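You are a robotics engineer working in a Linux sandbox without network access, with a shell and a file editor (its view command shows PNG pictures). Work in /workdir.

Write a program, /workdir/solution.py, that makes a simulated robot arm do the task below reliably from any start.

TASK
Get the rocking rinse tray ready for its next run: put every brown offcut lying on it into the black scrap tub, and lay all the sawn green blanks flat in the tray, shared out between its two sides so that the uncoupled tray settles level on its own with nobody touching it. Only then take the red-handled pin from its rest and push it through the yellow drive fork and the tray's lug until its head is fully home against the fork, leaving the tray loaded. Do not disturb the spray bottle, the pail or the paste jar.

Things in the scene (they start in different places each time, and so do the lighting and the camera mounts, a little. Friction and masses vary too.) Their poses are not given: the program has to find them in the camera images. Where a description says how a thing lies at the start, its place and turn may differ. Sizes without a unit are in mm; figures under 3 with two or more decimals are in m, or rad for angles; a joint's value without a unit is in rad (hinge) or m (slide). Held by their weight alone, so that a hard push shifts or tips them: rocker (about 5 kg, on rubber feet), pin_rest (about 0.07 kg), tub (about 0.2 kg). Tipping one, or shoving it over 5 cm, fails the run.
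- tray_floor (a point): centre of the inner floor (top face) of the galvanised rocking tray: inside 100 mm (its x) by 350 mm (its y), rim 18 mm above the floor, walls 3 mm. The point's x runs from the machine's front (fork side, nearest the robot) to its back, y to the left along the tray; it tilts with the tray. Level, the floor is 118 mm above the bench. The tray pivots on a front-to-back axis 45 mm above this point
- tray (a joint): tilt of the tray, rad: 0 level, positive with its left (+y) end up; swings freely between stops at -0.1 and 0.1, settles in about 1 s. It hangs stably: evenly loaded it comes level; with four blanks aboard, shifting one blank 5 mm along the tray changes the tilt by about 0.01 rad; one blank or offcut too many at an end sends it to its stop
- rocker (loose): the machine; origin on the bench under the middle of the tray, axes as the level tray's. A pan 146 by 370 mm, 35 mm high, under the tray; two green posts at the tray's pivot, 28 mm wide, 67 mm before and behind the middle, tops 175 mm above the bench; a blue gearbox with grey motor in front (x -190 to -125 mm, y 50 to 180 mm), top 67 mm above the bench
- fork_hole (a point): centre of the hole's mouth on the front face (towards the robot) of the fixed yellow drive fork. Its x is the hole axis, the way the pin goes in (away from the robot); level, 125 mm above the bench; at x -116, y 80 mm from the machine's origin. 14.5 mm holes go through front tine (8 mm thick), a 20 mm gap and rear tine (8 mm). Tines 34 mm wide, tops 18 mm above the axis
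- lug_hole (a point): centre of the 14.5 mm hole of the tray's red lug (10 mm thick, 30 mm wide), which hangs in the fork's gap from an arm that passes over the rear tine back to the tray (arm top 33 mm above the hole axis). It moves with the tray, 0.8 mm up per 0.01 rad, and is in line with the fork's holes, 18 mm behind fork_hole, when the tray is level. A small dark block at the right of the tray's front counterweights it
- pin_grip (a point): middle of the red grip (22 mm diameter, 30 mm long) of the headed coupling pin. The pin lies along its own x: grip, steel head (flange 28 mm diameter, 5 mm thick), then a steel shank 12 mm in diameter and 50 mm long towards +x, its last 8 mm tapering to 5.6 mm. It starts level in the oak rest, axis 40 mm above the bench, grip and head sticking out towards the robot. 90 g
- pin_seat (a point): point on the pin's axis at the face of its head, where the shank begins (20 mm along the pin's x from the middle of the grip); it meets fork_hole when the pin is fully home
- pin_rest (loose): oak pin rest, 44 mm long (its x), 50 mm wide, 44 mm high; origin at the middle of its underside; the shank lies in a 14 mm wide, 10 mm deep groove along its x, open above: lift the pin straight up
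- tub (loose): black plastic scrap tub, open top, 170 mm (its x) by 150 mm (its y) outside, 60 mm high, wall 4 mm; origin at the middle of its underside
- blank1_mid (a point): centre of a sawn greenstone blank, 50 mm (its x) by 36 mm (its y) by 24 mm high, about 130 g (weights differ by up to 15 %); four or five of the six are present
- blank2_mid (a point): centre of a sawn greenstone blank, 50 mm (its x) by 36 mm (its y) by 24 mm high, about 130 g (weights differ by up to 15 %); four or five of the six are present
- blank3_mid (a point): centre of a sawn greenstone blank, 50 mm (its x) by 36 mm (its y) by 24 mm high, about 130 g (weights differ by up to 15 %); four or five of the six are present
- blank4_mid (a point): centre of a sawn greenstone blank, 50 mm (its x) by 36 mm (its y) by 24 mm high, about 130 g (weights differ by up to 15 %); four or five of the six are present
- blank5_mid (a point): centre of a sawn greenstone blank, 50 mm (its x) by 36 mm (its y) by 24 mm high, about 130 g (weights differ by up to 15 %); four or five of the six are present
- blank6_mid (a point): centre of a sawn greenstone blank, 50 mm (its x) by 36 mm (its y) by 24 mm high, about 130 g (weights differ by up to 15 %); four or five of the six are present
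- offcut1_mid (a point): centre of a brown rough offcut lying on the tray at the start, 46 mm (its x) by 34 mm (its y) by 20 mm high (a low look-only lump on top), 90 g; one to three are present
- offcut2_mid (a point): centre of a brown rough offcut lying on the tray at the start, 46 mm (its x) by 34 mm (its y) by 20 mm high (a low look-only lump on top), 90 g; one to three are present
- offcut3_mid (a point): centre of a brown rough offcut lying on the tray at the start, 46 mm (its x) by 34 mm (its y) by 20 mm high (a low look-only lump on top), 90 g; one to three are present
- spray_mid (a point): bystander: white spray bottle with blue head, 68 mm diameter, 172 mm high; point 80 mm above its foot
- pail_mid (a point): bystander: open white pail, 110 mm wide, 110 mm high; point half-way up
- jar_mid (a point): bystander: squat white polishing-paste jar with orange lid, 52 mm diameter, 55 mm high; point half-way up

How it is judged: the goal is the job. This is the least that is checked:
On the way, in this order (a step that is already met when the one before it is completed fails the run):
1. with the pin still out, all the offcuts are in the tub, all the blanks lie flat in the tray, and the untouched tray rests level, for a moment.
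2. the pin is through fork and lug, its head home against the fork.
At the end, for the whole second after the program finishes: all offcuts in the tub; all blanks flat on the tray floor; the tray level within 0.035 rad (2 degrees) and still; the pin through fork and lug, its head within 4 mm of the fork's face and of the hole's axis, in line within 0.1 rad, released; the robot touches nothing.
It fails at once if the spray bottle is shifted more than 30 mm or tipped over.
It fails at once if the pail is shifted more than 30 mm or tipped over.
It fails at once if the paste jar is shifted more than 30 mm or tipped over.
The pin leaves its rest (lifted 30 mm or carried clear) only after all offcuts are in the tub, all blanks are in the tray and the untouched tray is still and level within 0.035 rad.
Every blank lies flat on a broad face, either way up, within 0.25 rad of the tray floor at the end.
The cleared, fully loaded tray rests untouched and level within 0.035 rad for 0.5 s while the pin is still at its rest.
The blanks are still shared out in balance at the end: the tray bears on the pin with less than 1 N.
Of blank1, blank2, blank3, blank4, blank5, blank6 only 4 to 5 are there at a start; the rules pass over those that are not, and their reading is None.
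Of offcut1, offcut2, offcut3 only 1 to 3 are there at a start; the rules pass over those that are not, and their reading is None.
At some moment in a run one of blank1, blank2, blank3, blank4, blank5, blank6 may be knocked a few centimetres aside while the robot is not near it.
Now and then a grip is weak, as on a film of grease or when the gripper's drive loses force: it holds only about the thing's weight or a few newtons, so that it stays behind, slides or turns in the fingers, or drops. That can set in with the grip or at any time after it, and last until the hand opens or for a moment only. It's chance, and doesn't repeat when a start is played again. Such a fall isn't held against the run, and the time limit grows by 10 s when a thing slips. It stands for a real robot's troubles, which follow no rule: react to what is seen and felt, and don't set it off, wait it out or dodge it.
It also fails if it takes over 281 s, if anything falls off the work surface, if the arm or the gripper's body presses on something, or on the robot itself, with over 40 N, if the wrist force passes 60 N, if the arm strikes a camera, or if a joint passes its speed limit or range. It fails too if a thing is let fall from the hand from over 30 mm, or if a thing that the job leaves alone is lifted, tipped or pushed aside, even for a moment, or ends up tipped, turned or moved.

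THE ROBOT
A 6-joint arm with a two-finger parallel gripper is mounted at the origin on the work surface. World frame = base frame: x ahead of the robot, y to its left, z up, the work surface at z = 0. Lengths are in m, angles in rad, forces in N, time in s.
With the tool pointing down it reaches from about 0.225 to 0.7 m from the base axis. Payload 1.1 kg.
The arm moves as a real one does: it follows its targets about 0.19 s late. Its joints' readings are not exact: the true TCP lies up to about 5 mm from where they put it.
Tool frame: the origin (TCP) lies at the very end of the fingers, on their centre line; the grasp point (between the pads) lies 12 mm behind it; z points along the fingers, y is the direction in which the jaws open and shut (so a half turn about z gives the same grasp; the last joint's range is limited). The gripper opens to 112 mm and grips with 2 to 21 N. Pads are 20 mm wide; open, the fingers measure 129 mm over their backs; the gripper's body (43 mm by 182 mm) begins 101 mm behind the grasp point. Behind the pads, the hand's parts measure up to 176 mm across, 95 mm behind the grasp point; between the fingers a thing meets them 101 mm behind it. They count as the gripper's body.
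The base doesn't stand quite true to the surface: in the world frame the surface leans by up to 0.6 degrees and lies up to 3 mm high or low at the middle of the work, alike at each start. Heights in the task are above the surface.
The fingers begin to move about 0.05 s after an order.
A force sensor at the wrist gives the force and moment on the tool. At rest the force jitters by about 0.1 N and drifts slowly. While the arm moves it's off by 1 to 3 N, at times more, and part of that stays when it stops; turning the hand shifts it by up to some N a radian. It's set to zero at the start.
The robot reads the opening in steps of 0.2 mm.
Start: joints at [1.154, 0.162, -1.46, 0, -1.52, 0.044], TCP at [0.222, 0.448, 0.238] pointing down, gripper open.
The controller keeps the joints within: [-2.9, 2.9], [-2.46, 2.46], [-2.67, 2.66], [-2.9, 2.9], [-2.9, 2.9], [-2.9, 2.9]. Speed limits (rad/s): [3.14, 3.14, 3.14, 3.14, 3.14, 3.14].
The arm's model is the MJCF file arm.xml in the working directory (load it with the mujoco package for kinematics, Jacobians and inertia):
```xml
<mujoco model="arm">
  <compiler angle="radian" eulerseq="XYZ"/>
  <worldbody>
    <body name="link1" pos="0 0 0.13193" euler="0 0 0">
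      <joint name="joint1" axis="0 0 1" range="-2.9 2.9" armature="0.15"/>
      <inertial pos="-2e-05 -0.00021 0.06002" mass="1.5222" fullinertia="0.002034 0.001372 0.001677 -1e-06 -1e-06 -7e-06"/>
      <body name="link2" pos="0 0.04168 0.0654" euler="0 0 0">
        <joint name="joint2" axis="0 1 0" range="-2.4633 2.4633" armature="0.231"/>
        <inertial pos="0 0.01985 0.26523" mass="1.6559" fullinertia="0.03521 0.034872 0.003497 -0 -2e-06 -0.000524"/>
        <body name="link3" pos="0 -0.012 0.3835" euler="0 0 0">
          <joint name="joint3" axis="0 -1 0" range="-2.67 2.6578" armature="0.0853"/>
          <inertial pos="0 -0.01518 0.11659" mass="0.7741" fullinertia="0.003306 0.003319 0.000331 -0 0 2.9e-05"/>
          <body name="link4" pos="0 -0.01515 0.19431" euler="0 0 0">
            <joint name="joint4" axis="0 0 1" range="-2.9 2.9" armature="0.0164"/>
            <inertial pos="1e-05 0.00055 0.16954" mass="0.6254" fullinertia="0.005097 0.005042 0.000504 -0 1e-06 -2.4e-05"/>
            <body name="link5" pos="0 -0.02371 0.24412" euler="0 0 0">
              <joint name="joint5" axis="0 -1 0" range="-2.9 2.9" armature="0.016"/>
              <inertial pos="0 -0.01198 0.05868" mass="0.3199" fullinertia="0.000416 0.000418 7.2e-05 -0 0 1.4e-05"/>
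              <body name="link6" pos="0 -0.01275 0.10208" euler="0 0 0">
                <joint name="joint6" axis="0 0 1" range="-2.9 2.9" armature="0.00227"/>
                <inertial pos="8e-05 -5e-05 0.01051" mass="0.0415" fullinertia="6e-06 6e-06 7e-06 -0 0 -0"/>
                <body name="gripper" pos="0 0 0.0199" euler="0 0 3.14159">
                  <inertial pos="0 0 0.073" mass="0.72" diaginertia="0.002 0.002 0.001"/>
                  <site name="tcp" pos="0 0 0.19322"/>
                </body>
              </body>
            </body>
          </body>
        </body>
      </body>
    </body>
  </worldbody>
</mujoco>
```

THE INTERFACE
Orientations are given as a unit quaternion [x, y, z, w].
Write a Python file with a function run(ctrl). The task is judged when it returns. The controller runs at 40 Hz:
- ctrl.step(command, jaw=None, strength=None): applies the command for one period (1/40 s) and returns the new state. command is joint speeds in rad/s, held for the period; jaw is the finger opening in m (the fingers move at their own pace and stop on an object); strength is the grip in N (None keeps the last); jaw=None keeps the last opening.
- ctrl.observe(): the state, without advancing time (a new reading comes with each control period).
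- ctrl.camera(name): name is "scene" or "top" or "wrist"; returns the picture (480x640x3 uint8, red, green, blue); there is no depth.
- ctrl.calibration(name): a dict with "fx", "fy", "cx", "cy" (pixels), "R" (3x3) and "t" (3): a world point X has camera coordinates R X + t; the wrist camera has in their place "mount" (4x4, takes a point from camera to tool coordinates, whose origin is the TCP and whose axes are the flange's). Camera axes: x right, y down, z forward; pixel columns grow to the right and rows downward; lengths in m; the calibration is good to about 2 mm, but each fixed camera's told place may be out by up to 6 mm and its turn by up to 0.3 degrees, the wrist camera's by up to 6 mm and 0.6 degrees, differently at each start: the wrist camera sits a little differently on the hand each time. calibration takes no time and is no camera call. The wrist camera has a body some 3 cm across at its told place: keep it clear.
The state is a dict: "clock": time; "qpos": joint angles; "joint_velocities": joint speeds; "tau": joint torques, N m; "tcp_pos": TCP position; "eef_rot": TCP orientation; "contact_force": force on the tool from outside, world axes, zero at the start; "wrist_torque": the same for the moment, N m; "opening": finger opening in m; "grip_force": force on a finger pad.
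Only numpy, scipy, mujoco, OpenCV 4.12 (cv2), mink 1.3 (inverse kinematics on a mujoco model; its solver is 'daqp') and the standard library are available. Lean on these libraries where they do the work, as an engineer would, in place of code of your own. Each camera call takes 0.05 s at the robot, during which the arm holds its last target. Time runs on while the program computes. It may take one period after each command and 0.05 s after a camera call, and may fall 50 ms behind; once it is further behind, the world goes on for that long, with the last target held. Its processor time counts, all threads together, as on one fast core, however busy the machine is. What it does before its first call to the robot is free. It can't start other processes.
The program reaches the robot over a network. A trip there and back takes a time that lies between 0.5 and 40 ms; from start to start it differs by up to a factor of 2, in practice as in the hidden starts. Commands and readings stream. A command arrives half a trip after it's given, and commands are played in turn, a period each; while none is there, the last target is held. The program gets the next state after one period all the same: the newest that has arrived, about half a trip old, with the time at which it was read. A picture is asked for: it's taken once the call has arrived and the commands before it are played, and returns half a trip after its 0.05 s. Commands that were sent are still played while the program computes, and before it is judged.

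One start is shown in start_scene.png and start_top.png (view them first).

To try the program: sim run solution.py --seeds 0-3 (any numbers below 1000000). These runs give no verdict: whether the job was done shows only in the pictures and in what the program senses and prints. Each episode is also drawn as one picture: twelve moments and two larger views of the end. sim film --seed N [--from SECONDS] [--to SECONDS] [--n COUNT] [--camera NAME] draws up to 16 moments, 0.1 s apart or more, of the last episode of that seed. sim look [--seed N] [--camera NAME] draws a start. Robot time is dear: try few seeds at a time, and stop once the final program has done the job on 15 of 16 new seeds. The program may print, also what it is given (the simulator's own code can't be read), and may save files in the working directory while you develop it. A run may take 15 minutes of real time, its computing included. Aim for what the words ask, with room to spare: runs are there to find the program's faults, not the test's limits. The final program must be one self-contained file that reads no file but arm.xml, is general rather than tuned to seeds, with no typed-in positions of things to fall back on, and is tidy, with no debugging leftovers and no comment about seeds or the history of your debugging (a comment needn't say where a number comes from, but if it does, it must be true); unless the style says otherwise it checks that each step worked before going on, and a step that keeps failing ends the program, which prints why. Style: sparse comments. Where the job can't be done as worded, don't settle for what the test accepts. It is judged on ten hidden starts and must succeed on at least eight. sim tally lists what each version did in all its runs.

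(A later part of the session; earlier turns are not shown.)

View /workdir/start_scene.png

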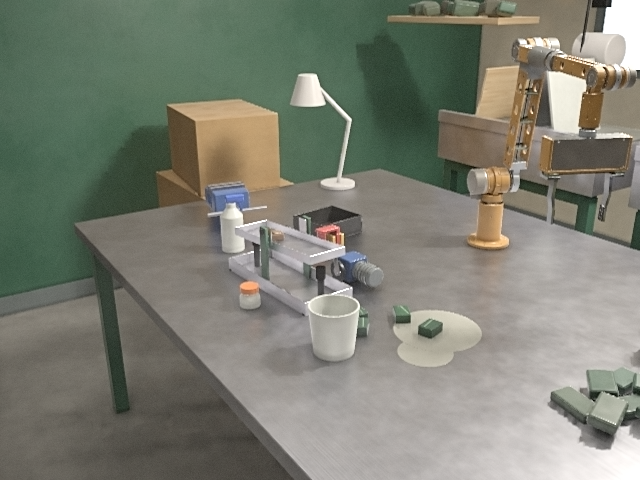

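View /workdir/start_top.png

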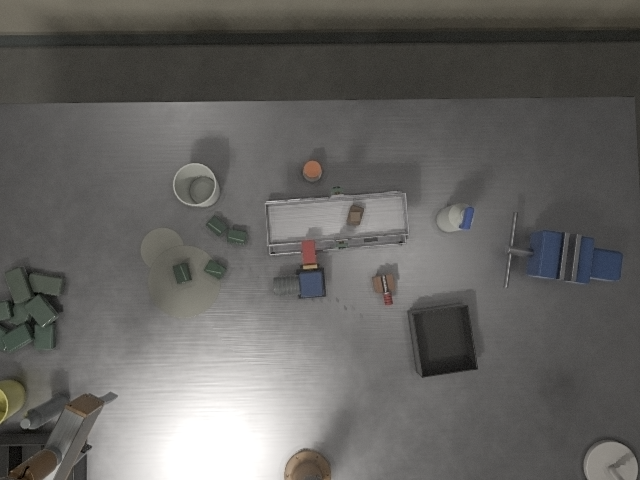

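```bash
cd /workdir; cat > a_vision.py <<'E'
"""Clear the rocking tray, load it in balance and couple it to the drive with the pin."""
import itertools

import cv2
import mink
import mujoco
import numpy as np
from scipy.ndimage import gaussian_filter1d, map_coordinates
from scipy.optimize import least_squares
from scipy.spatial.transform import Rotation

cv2.setNumThreads(1)

DT = 1 / 40
UP = np.array([0.0, 0.0, 1.0])
BLANK = np.array([0.050, 0.036, 0.024])
OFFCUT = np.array([0.046, 0.034, 0.020])
TUB = np.array([0.170, 0.150, 0.060])
PIVOT_Z, FLOOR_DROP, STOP = 0.163, 0.045, 0.1
FORK_HOLE = np.array([-0.116, 0.080, 0.125])
LUG_ARM_MID, LUG_ARM = np.array([-0.0770, 0.080, 0.036]), np.array([0.052, 0.030, 0.008])
RIM = np.array([0.0515, 0.1765, 0.018])
CORNERS = np.array(list(itertools.product((-0.5, 0.5), repeat=3)))


class Failure(Exception):
    """A step could not be done."""


# ---------------------------------------------------------------- geometry

def frame(xyz=(0, 0, 0), yaw=0.0, lean=(0, 0, 0)):
    """Pose turned by yaw about z and then by the rotation vector lean."""
    c, s = np.cos(yaw), np.sin(yaw)
    T = np.eye(4)
    T[:3, :3] = cv2.Rodrigues(np.array(lean, float))[0] @ [[c, -s, 0], [s, c, 0], [0, 0, 1]]
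    T[:3, 3] = xyz
    return T


def apply(T, points):
    return np.asarray(points) @ T[:3, :3].T + T[:3, 3]


def local(T, points):
    return (np.asarray(points) - T[:3, 3]) @ T[:3, :3]


def heading(T):
    return np.arctan2(T[1, 0], T[0, 0])


def wrap(angle, period=2 * np.pi):
    return (angle + period / 2) % period - period / 2


def tool_frame(pose):
    """A tool pose is [x, y, z, yaw, lean vector]; with no lean the fingers point down."""
    return frame(pose[:3], pose[3], pose[4:]) @ np.diag([1.0, -1.0, -1.0, 1.0])


def tool_pose(xyz, yaw, lean=(0, 0, 0)):
    bearing = np.arctan2(xyz[1], xyz[0])
    return np.r_[xyz, bearing + wrap(yaw - bearing), lean]


def shifted(pose, offset):
    return np.r_[pose[:3] + offset, pose[3:]]


def tray_frame(machine, tilt):
    return machine @ frame((0, 0, PIVOT_Z), lean=(tilt, 0, 0)) @ frame((0, 0, -FLOOR_DROP))


def circle(radius, count=24):
    a = np.linspace(0, 2 * np.pi, count, endpoint=False)
    return radius * np.c_[np.cos(a), np.sin(a), np.zeros(count)]


def solve(residual, start, prior, spread):
    """Robust fit of pixel residuals with a Gaussian prior on the parameters."""
    def cost(u):
        r = residual(prior + u * spread)
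        return np.r_[np.sign(r) * np.sqrt(np.log1p((r / 0.8) ** 2)), u]
    return prior + spread * least_squares(cost, (start - prior) / spread, method='lm',
                                          ftol=1e-4, max_nfev=12 * (len(prior) + 1)).x


# ------------------------------------------------------------------ vision

class View:
    """A picture, the pose of its camera, and colour maps in which 0.5 parts thing from ground."""

    def __init__(self, rgb, calibration, tool=None, mount=None):
        c = calibration
        self.K = np.array([[c['fx'], 0, c['cx']], [0, c['fy'], c['cy']], [0, 0, 1]])
        self.tool = tool
        if tool is None:
            self.pose = np.linalg.inv(np.r_[np.c_[c['R'], c['t']], [[0, 0, 0, 1]]])
        else:
            self.pose = tool @ mount
        sparse = rgb[120::8, ::8].reshape(-1, 3) + 1.0
        self.rgb = rgb.astype(np.float32) / np.median(sparse / sparse[:, 1:2], axis=0).astype(np.float32)
        self.maps = {}

    def map(self, name):
        if name not in self.maps:
            r, g, b = cv2.split(self.rgb)

            def over(p, q):
                return (p - q) / (p + q + 12)

            if name == 'light':
                self.maps[name] = np.log(r + g + b + 20)
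            else:
                share = {'green': lambda: np.minimum(over(g, r), 0.05 + 2 * over(g, b)) / 0.11,
                         'brown': lambda: np.minimum(over(r, g), 1.5 * over(g, b)) / 0.10,
                         'red': lambda: (over(r, g) - 2 * np.abs(over(g, b))) / 0.24,
                         'blue': lambda: over(b, r) / 0.36}[name]()
                self.maps[name] = np.clip(share, 0, 1)
        return self.maps[name]

    def sample(self, name, uv):
        return map_coordinates(self.map(name), [uv[..., 1], uv[..., 0]], order=1, mode='nearest')

    def project(self, points):
        p = local(self.pose, points) @ self.K.T
        return p[..., :2] / p[..., 2:]

    def at_height(self, uv, z):
        uv = np.asarray(uv, float)
        ray = np.concatenate([uv, np.ones_like(uv[..., :1])], -1) @ (self.pose[:3, :3] @ np.linalg.inv(self.K)).T
        return self.pose[:3, 3] + ray * (z - self.pose[2, 3]) / ray[..., 2:]

    def flatten(self, name, plane, half, z, cell):
        """The colour map resampled on a grid at height z over plane."""
        M = self.K @ (np.linalg.inv(self.pose) @ plane @ frame((-half[0], -half[1], z)))[:3]
        H = M[:, [0, 1, 3]] * [cell, cell, 1]
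        size = (int(2 * half[0] / cell) + 1, int(2 * half[1] / cell) + 1)
        border = cv2.BORDER_REPLICATE if name == 'light' else cv2.BORDER_CONSTANT
        return cv2.warpPerspective(self.map(name), H, size, flags=cv2.INTER_LINEAR | cv2.WARP_INVERSE_MAP,
                                   borderMode=border)

    def blobs(self, name, least, bridge=3):
        """Pixel lists of the patches of one colour, largest first."""
        mask = cv2.morphologyEx((self.map(name) > 0.5).astype(np.uint8), cv2.MORPH_CLOSE, np.ones((bridge, bridge)))
        _, labels, stats, _ = cv2.connectedComponentsWithStats(mask)
        return [np.argwhere(labels == i)[:, ::-1] for i in 1 + np.argsort(-stats[1:, 4]) if stats[i, 4] >= least]


def in_picture(uv, margin=4):
    return np.all((uv > margin) & (uv < np.array([639, 479]) - margin), axis=-1)


def profiles(view, name, uv, normals, reach):
    steps = np.arange(-reach, reach + 0.01, 0.25)
    line = uv[:, None] + steps[:, None] * normals[:, None]
    along = (normals[:, ::-1] * [1, -1])[:, None]
    return steps, np.mean([view.sample(name, line + k * along) for k in (-1.2, 0, 1.2)], axis=0)


def match_outline(view, name, T, vertices, reach):
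    """Match a convex body's outline to a colour edge: body points, pixels, normals, share found."""
    uv = view.project(apply(T, vertices))
    hull = cv2.convexHull(uv.astype(np.float32), returnPoints=False)[:, 0]
    ends = np.roll(hull, -1)
    sides = uv[ends] - uv[hull]
    lengths = np.linalg.norm(sides, axis=1)
    where = np.interp((np.arange(56) + 0.5) / 56 * lengths.sum(), np.r_[0, lengths.cumsum()], np.arange(len(hull) + 1))
    side, part = where.astype(int), where[:, None] % 1
    points = vertices[hull[side]] * (1 - part) + vertices[ends[side]] * part
    normals = sides[side, ::-1] * [1, -1] / lengths[side, None]
    uv = view.project(apply(T, points))
    steps, value = profiles(view, name, uv, normals, reach)
    value = gaussian_filter1d(value, 2, axis=1)
    distance = np.where((value[:, :-1] >= 0.5) & (value[:, 1:] < 0.5), np.abs(steps[:-1]), np.inf)
    found = uv + (steps[distance.argmin(1), None] + 0.125) * normals
    ok = np.isfinite(distance.min(1)) & in_picture(found)
    return points[ok], found[ok], normals[ok]


def rim_points():
    corners = RIM * np.array([[1, 1, 1], [-1, 1, 1], [-1, -1, 1], [1, -1, 1]])
    points, directions = [], []
    for a, b in zip(corners, np.roll(corners, -1, 0)):
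        length = np.linalg.norm(b - a)
        run_of_points = np.linspace(a, b, int(length / 0.007))[1:-1]
        points.extend(run_of_points)
        directions.extend([(b - a) / length] * len(run_of_points))
    return np.array(points), np.array(directions)


RIM_POINTS, RIM_DIRECTIONS = rim_points()
RIM_ACROSS = np.cross(RIM_DIRECTIONS, UP)


def ridge(view, points, across):
    """How much brighter the points are than both their sides."""
    mid, left, right = (view.sample('light', view.project(points + k * across)) for k in (0, -1, 1))
    return np.clip(mid - np.maximum(left, right), 0, 0.15)


def match_rim(view, tray, reach):
    """Match the tray's rim to a thin bright line: tray points, pixels, normals."""
    uv = view.project(apply(tray, RIM_POINTS))
    along = view.project(apply(tray, RIM_POINTS + 0.001 * RIM_DIRECTIONS)) - uv
    normals = along[:, ::-1] * [1, -1] / np.linalg.norm(along, axis=1, keepdims=True)
    half_width = np.abs(np.sum((view.project(apply(tray, RIM_POINTS + 0.0015 * RIM_ACROSS)) - uv) * normals, 1))
    steps, value = profiles(view, 'light', uv, normals, reach + 3)
    slope = gaussian_filter1d(np.exp(value - value.max(1, keepdims=True)), 2, axis=1, order=1) * 4
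    index, shift = np.arange(len(steps)), np.rint(4 * half_width).astype(int)[:, None]
    rise, fall = (np.maximum(-k * np.take_along_axis(slope, np.clip(index + k * shift, 0, index[-1]), 1), 0)
                  for k in (-1, 1))
    score = np.sqrt(rise * fall) * (np.abs(steps) <= reach)
    found = uv + steps[score.argmax(1), None] * normals
    ok = (score.max(1) > 0.025) & in_picture(found)
    return RIM_POINTS[ok], found[ok], normals[ok]


def misfit(view, T, match):
    points, pixels, normals = match
    return np.sum((view.project(apply(T, points)) - pixels) * normals, axis=1)


def match_tray(view, tray, reach):
    arm = match_outline(view, 'red', tray, LUG_ARM_MID + CORNERS * LUG_ARM, reach)
    return [np.concatenate(pair) for pair in zip(match_rim(view, tray, reach), arm)]


def rectangle_distance(size, yaw, cell, margin):
    n = int((np.hypot(size[0], size[1]) / 2 + margin) / cell) + 1
    y, x = np.mgrid[-n:n + 1, -n:n + 1] * cell
    c, s = np.cos(yaw), np.sin(yaw)
    return np.maximum(np.abs(c * x + s * y) - size[0] / 2, np.abs(c * y - s * x) - size[1] / 2)


def best_template(image, kernels):
    scores = [cv2.minMaxLoc(cv2.filter2D(image, -1, k, borderType=cv2.BORDER_REPLICATE)) for k in kernels]
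    best = int(np.argmax([s[1] for s in scores]))
    return best, scores[best][1], np.array(scores[best][3])


def find_blocks(view, name, size, plane, half, cell=0.002):
    """Rough poses of the blocks of one colour that lie on plane, also where they touch."""
    footprint = np.minimum(*(view.flatten(name, plane, half, z, cell) for z in (0.003, size[2])))
    mask = cv2.morphologyEx((footprint > 0.45).astype(np.uint8), cv2.MORPH_CLOSE, np.ones((3, 3)))
    yaws = np.arange(18) * np.pi / 18
    kernels = []
    for yaw in yaws:
        d = rectangle_distance(size, yaw, cell, 0.006)
        inside, border = d < 0, (d >= 0) & (d < 0.005)
        kernels.append(inside / inside.sum() - 0.4 * border / border.sum())
    poses, pad = [], 6
    _, labels, stats, _ = cv2.connectedComponentsWithStats(cv2.dilate(mask, np.ones((3, 3))))
    for i in 1 + np.flatnonzero(stats[1:, 4] > 0.4 * size[0] * size[1] / cell ** 2):
        x, y, w, h = stats[i, :4]
        patch = np.pad((mask * (labels == i))[y:y + h, x:x + w], pad).astype(np.float32)
        for _ in range(6):
            best, score, spot = best_template(patch, kernels)
            if score < 0.4:
                break
            poses.append(plane @ frame(np.r_[(spot + [x, y] - pad) * cell - half, size[2] / 2], yaws[best]))
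            box = cv2.boxPoints((tuple(map(float, spot)), tuple(size[:2] / cell), np.degrees(yaws[best])))
            cv2.fillConvexPoly(patch, np.rint(box).astype(np.int32), -0.2)
    return poses


def fit_body(views, name, T, vertices, spread, reaches=(10, 5, 3)):
    """Fit a convex body's outline; spread is the doubt in its x, y, z, yaw and pitch.

    Returns the pose and the share of the outline that agrees with the pictures.
    """
    def moved(p):
        return T @ frame(p[:3], p[3], (0, p[4], 0))

    def residual(p):
        body = moved(p)
        return np.concatenate([misfit(v, body, m) for v, m in zip(views, matches)]) + p[5]

    p = np.zeros(6)
    for reach in reaches:
        matches = [match_outline(v, name, moved(p), vertices, reach) for v in views]
        p = solve(residual, p, np.zeros(6), np.r_[spread, 0.2] + 1e-6)
    return moved(p), np.sum(np.abs(residual(p)) < 1.5) / (56 * len(views))


def find_machine(top):
    """Rough pose of the machine: the red patch that has the tray's rim behind it."""
    best, machine = 0.02, None
    for blob in top.blobs('red', 60)[:4]:
        lug = top.at_height(blob.mean(0), 0.158)
        if not 0.25 < np.hypot(*lug[:2]) < 0.75:
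            continue
        nudges = np.array(list(itertools.product(np.arange(-2, 3) * 0.002, (-0.003, 0, 0.003), [0])))
        for yaw in np.arange(-0.7, 0.7, 0.015):
            T = frame(lug * [1, 1, 0], yaw) @ frame(-LUG_ARM_MID * [1, 1, 0])
            points = apply(tray_frame(T, 0), RIM_POINTS) + nudges[:, None]
            score = ridge(top, points, 0.005 * RIM_ACROSS @ T[:3, :3].T).mean(1).max()
            if score > best:
                best, machine = score, T
    if machine is None:
        raise Failure('the machine is not to be seen')
    return machine


def find_tub(top):
    plane, half, cell = frame((0.4, 0, 0)), np.array([0.4, 0.7]), 0.004
    light = np.maximum(*(top.flatten('light', plane, half, z, cell) for z in (0, TUB[2])))
    yaws = np.arange(36) * np.pi / 36
    kernels = []
    for yaw in yaws:
        d = rectangle_distance(TUB, yaw, cell, 0.02)
        wall, whole, around = (d < 0) & (d > -0.014), d < 0, (d > 0) & (d < 0.014)
        kernels.append(around / around.sum() - 0.7 * wall / wall.sum() - 0.3 * whole / whole.sum())
    best, score, spot = best_template(light, kernels)
    if score < 0.15:
        raise Failure('the tub is not to be seen')
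    return plane @ frame(np.r_[spot * cell - half, 0], yaws[best])


def find_pail(top):
    """Centre of the pail's foot, from its bright round rim."""
    plane, half, cell = frame((0.5, 0, 0)), np.array([0.35, 0.6]), 0.002
    light = top.flatten('light', plane, half, 0.11, cell)
    lines = np.minimum(cv2.morphologyEx(light, cv2.MORPH_TOPHAT, np.ones((7, 7))), 0.25)
    radius = np.hypot(*np.mgrid[-34:35, -34:35]) * cell
    rim, around = np.abs(radius - 0.054) < 0.002, np.abs(radius - 0.063) < 0.003
    spot = best_template(lines, [rim / rim.sum() - around / around.sum()])[2]
    return apply(plane, np.r_[spot * cell - half, 0])


def calibrate(views, machine, mount):
    """Fit the machine's pose, the tray's tilt and the wrist camera's mount to several views."""
    def unpack(p):
        camera = frame(p[6:9]) @ mount @ frame(lean=p[9:12])
        for view in views:
            view.pose = view.tool @ camera
        base = machine @ frame(lug + p[:3], p[3], (0, p[4], 0)) @ frame(-lug)
        return base, tray_frame(base, p[5]), camera

    def lug_residual(p):
        point = apply(unpack(p)[1], LUG_ARM_MID)
        return np.concatenate([v.project(point) - spot for v, spot in zip(views, spots)]) / 5

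    def rim_score(change):
        tray = unpack(p + change)[1]
        return sum(ridge(v, apply(tray, RIM_POINTS), 0.004 * RIM_ACROSS @ tray[:3, :3].T).mean() for v in views)

    def residual(p):
        tray = unpack(p)[1]
        return np.concatenate([misfit(v, tray, m) for v, m in zip(views, matches)])

    lug = LUG_ARM_MID + (PIVOT_Z - FLOOR_DROP) * UP
    spots = []
    for view in views:
        expected = view.project(apply(machine, lug))
        seen = [blob.mean(0) for blob in view.blobs('red', 500)]
        if not seen:
            raise Failure("the tray's lug is not where the top camera put it")
        spots.append(min(seen, key=lambda spot: np.linalg.norm(spot - expected)))
    zero = np.zeros(12)
    p = solve(lug_residual, zero, zero, np.r_[0.03, 0.03, 0.006, [1e-6] * 3, [0.006] * 3, [0.006] * 3])
    p += max((np.r_[0, 0, 0, yaw, 0, tilt, [0] * 6] for yaw in np.linspace(-0.05, 0.05, 11)
              for tilt in np.linspace(-STOP, STOP, 11)), key=rim_score)
    for reach in (10, 7, 4, 2.5):
        tray = unpack(p)[1]
        matches = [match_tray(v, tray, reach) for v in views]
        p = solve(residual, p, zero, np.r_[0.02, 0.02, 0.003, 0.05, 0.006, 0.1, [0.003] * 3, [0.005] * 3])
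    base, _, camera = unpack(p)
    return base, p[5], camera, np.sum(np.abs(residual(p)) < 1.2) / len(views)


def fit_tilt(view, machine):
    """The tray's tilt, its pose, and the number of edge points that bear them out."""
    def tray(p):
        return tray_frame(machine @ frame(p[:3], p[3], (0, p[4], 0)), p[5])

    def support(tilt):
        T = tray_frame(machine, tilt)
        return np.sum(np.exp(-(misfit(view, T, match_rim(view, T, 3)) / 2) ** 2))

    p = prior = np.r_[[0.0] * 5, max(np.linspace(-STOP, STOP, 11), key=support)]
    for reach in (6, 3, 2):
        match = match_tray(view, tray(p), reach)
        p = solve(lambda q: misfit(view, tray(q), match), p, prior, np.r_[[0.0007] * 3, 0.003, 0.002, 0.1])
    return p[5], tray(p), np.sum(np.abs(misfit(view, tray(p), match)) < 1)
E
cat > t1.py <<'E'
from a_vision import *
import pickle,time
np.set_printoptions(precision=4,suppress=True)
D=pickle.load(open('d/p1.pk','rb'));c=D['cal'];print(c['wrist'])
def tf(s):
    T=np.eye(4);T[:3,:3]=Rotation.from_quat(s['eef_rot']).as_matrix();T[:3,3]=s['tcp_pos'];return T
V=[View(i,c['wrist'],tf(s),c['wrist']['mount']) for i,s in D['v']]
top=View(D['top'],c['top']);t=time.time();M=find_machine(top);print(M,time.time()-t)
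vs=V[5:10];t=time.time();B,tilt,cam,n=calibrate(vs,M,c['wrist']['mount']);print(B,tilt,cam,n,time.time()-t)
out=[]
for v in vs:
    t=time.time();r=fit_tilt(v,B);T=tray_frame(B,tilt);print(r[0],r[2],r[1][:3,3]-T[:3,3],time.time()-t)
    m=match_tray(v,T,3);im=cv2.resize(np.clip(v.rgb[...,::-1],0,255).astype(np.uint8),None,fx=2,fy=2)
    print(np.median(np.abs(misfit(v,T,m))))
    for u in v.project(apply(T,np.r_[RIM_POINTS,LUG_ARM_MID+CORNERS*LUG_ARM])):cv2.circle(im,tuple(np.rint(u*2+.5).astype(int)),2,(255,0,0),-1)
    for u in v.project(apply(B,np.r_[[FORK_HOLE],FORK_HOLE+[.004,0,0]+CORNERS*[.008,.034,.036]])):cv2.circle(im,tuple(np.rint(u*2+.5).astype(int)),2,(255,0,255),-1)
    for u in m[1]:cv2.circle(im,tuple(np.rint(u*2+.5).astype(int)),1,(0,255,0),-1)
    out.append(im[:760,:1040])
cv2.imwrite('pics/m.png',np.vstack([np.hstack(out[:2]),np.hstack(out[3:5])]))
E
python3 t1.py; for s in $(seq 7 24); do sim look --seed $s --camera top >/dev/null; done
cat > t2.py <<'E'
from a_vision import *
import pickle,time
c=pickle.load(open('d/p1.pk','rb'))['cal'];out=[]
for s in range(1,25):
    im=cv2.imread(f'pics/look_{s}.png');v=View(im[...,::-1],c['top']);t=time.time()
    M=find_machine(v);tub=find_tub(v);pail=find_pail(v);bl=[b for b in find_blocks(v,'green',BLANK,frame((.4,0,0)),np.array([.4,.7])) if np.hypot(*b[:2,3])<.72]
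    print(s,len(bl),M[:2,3].round(3),round(heading(M),2),[len(b) for b in v.blobs('red',15)],[len(b) for b in v.blobs('blue',25)],round(time.time()-t,2))
    def poly(P,col):cv2.polylines(im,[cv2.convexHull(np.rint(v.project(P)).astype(np.int32))],True,col,1)
    poly(apply(tray_frame(M,0),RIM_POINTS),(255,0,0));poly(apply(tub,CORNERS*TUB*[1,1,0]+[0,0,.06]),(0,255,255));poly(pail+circle(.055)+[0,0,.11],(0,0,255))
    for b in bl:poly(apply(b,CORNERS*BLANK),(255,0,255))
    out.append(im[130:390,70:540])
cv2.imwrite('pics/z.png',np.vstack([np.hstack(out[i:i+4]) for i in range(0,24,4)]))
E
python3 t2.py
```

View /workdir/pics/m.png

View /workdir/pics/z.png

```text
{'fx': 374.2988467138141, 'fy': 374.2988467138141, 'cx': 318.24856176196624, 'cy': 242.66769583263454, 'mount': array([[ 0.0013, -0.96  , -0.28  ,  0.0822],
       [ 1.    ,  0.0014, -0.0001,  0.0114],
       [ 0.0005, -0.28  ,  0.96  , -0.1721],
       [ 0.    ,  0.    ,  0.    ,  1.    ]])}
[[ 0.9922 -0.1247  0.      0.6251]
 [ 0.1247  0.9922  0.     -0.0071]
 [ 0.      0.      1.      0.    ]
 [ 0.      0.      0.      1.    ]] 0.07728075981140137
[[ 0.9905 -0.1378 -0.0006  0.6259]
 [ 0.1378  0.9905 -0.0001 -0.0112]
 [ 0.0006 -0.      1.     -0.0013]
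 [ 0.      0.      0.      1.    ]] 0.05845930502140322 [[-0.0026 -0.9598 -0.2806  0.0859]
 [ 1.     -0.0032  0.0016  0.0149]
 [-0.0024 -0.2806  0.9598 -0.1722]
 [ 0.      0.      0.      1.    ]] 111.4 0.21142244338989258
0.058137905954313805 122 [-0.0003  0.0007  0.001 ] 0.028267860412597656
0.749999999999994
0.05768650589868284 108 [ 0.0001  0.0001 -0.0004] 0.029638290405273438
0.5000000000000048
0.0533436556834917 119 [-0.0001  0.0005 -0.0003] 0.02756500244140625
0.4999999999999843
0.07554812058399038 87 [-0.0003  0.0002 -0.0009] 0.0267794132232666
0.6249999999999994
0.05691983062369803 117 [ 0.0001 -0.0002 -0.0001] 0.0247039794921875
0.4999999999999991
1 5 [ 0.625 -0.007] 0.13 [259, 95] [1459, 1339, 448, 146] 0.3
2 4 [ 0.631 -0.151] -0.17 [276, 80] [1348, 1306, 474, 167] 0.27
3 3 [ 0.677 -0.061] -0.01 [249, 89] [1472, 1378, 507, 161] 0.3
4 4 [0.657 0.023] -0.16 [279, 85] [1467, 1130, 470, 131] 0.29
5 3 [0.718 0.015] -0.07 [214, 82] [1429, 1420, 562, 166] 0.27
6 3 [ 0.644 -0.044] -0.07 [227, 74] [1350, 893, 122] 0.27
7 4 [ 0.697 -0.068] -0.13 [283, 110] [1480, 1419, 520, 179] 0.27
8 3 [0.622 0.07 ] 0.04 [269, 77] [1289, 1120, 457, 137] 0.27
9 2 [0.706 0.046] 0.08 [272, 78] [1405, 1311, 449, 149] 0.24
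10 1 [ 0.64  -0.094] -0.16 [238, 66] [1395, 1341, 293, 171] 0.23
11 5 [ 0.68  -0.143] -0.16 [284, 78] [1452, 1082, 492, 183] 0.31
12 5 [ 0.705 -0.026] -0.13 [275, 80] [473, 186, 126, 104, 83] 0.28
13 0 [0.609 0.013] -0.05 [246, 76] [1403, 1245, 141, 62] 0.21
14 5 [0.637 0.047] 0.07 [282, 102] [1401, 1203, 495, 143] 0.28
15 5 [ 0.631 -0.087] -0.17 [251, 81] [1242, 31] 0.3
16 4 [ 0.651 -0.144] -0.05 [263, 80] [584, 513, 261, 141, 125] 0.29
17 1 [ 0.639 -0.125] -0.08 [258, 77] [1406, 1324, 167, 40] 0.22
18 5 [ 0.598 -0.094] -0.17 [259, 81] [1448, 1070, 230, 192] 0.29
19 5 [0.67  0.017] -0.14 [235, 70] [374, 175, 120, 117, 99, 79] 0.29
20 4 [ 0.687 -0.116] -0.02 [268, 36] [970, 421, 143, 102] 0.23
21 3 [ 0.686 -0.03 ] -0.11 [226, 84] [1383, 1350, 151, 130] 0.25
22 5 [ 0.54  -0.105] 0.04 [288, 98] [1414, 1377, 405, 158] 0.29
23 5 [ 0.716 -0.031] -0.17 [229, 79] [1356, 1061, 480, 152] 0.29
24 3 [ 0.643 -0.11 ] -0.02 [227, 89] [1448, 1383, 505, 165] 0.26
```

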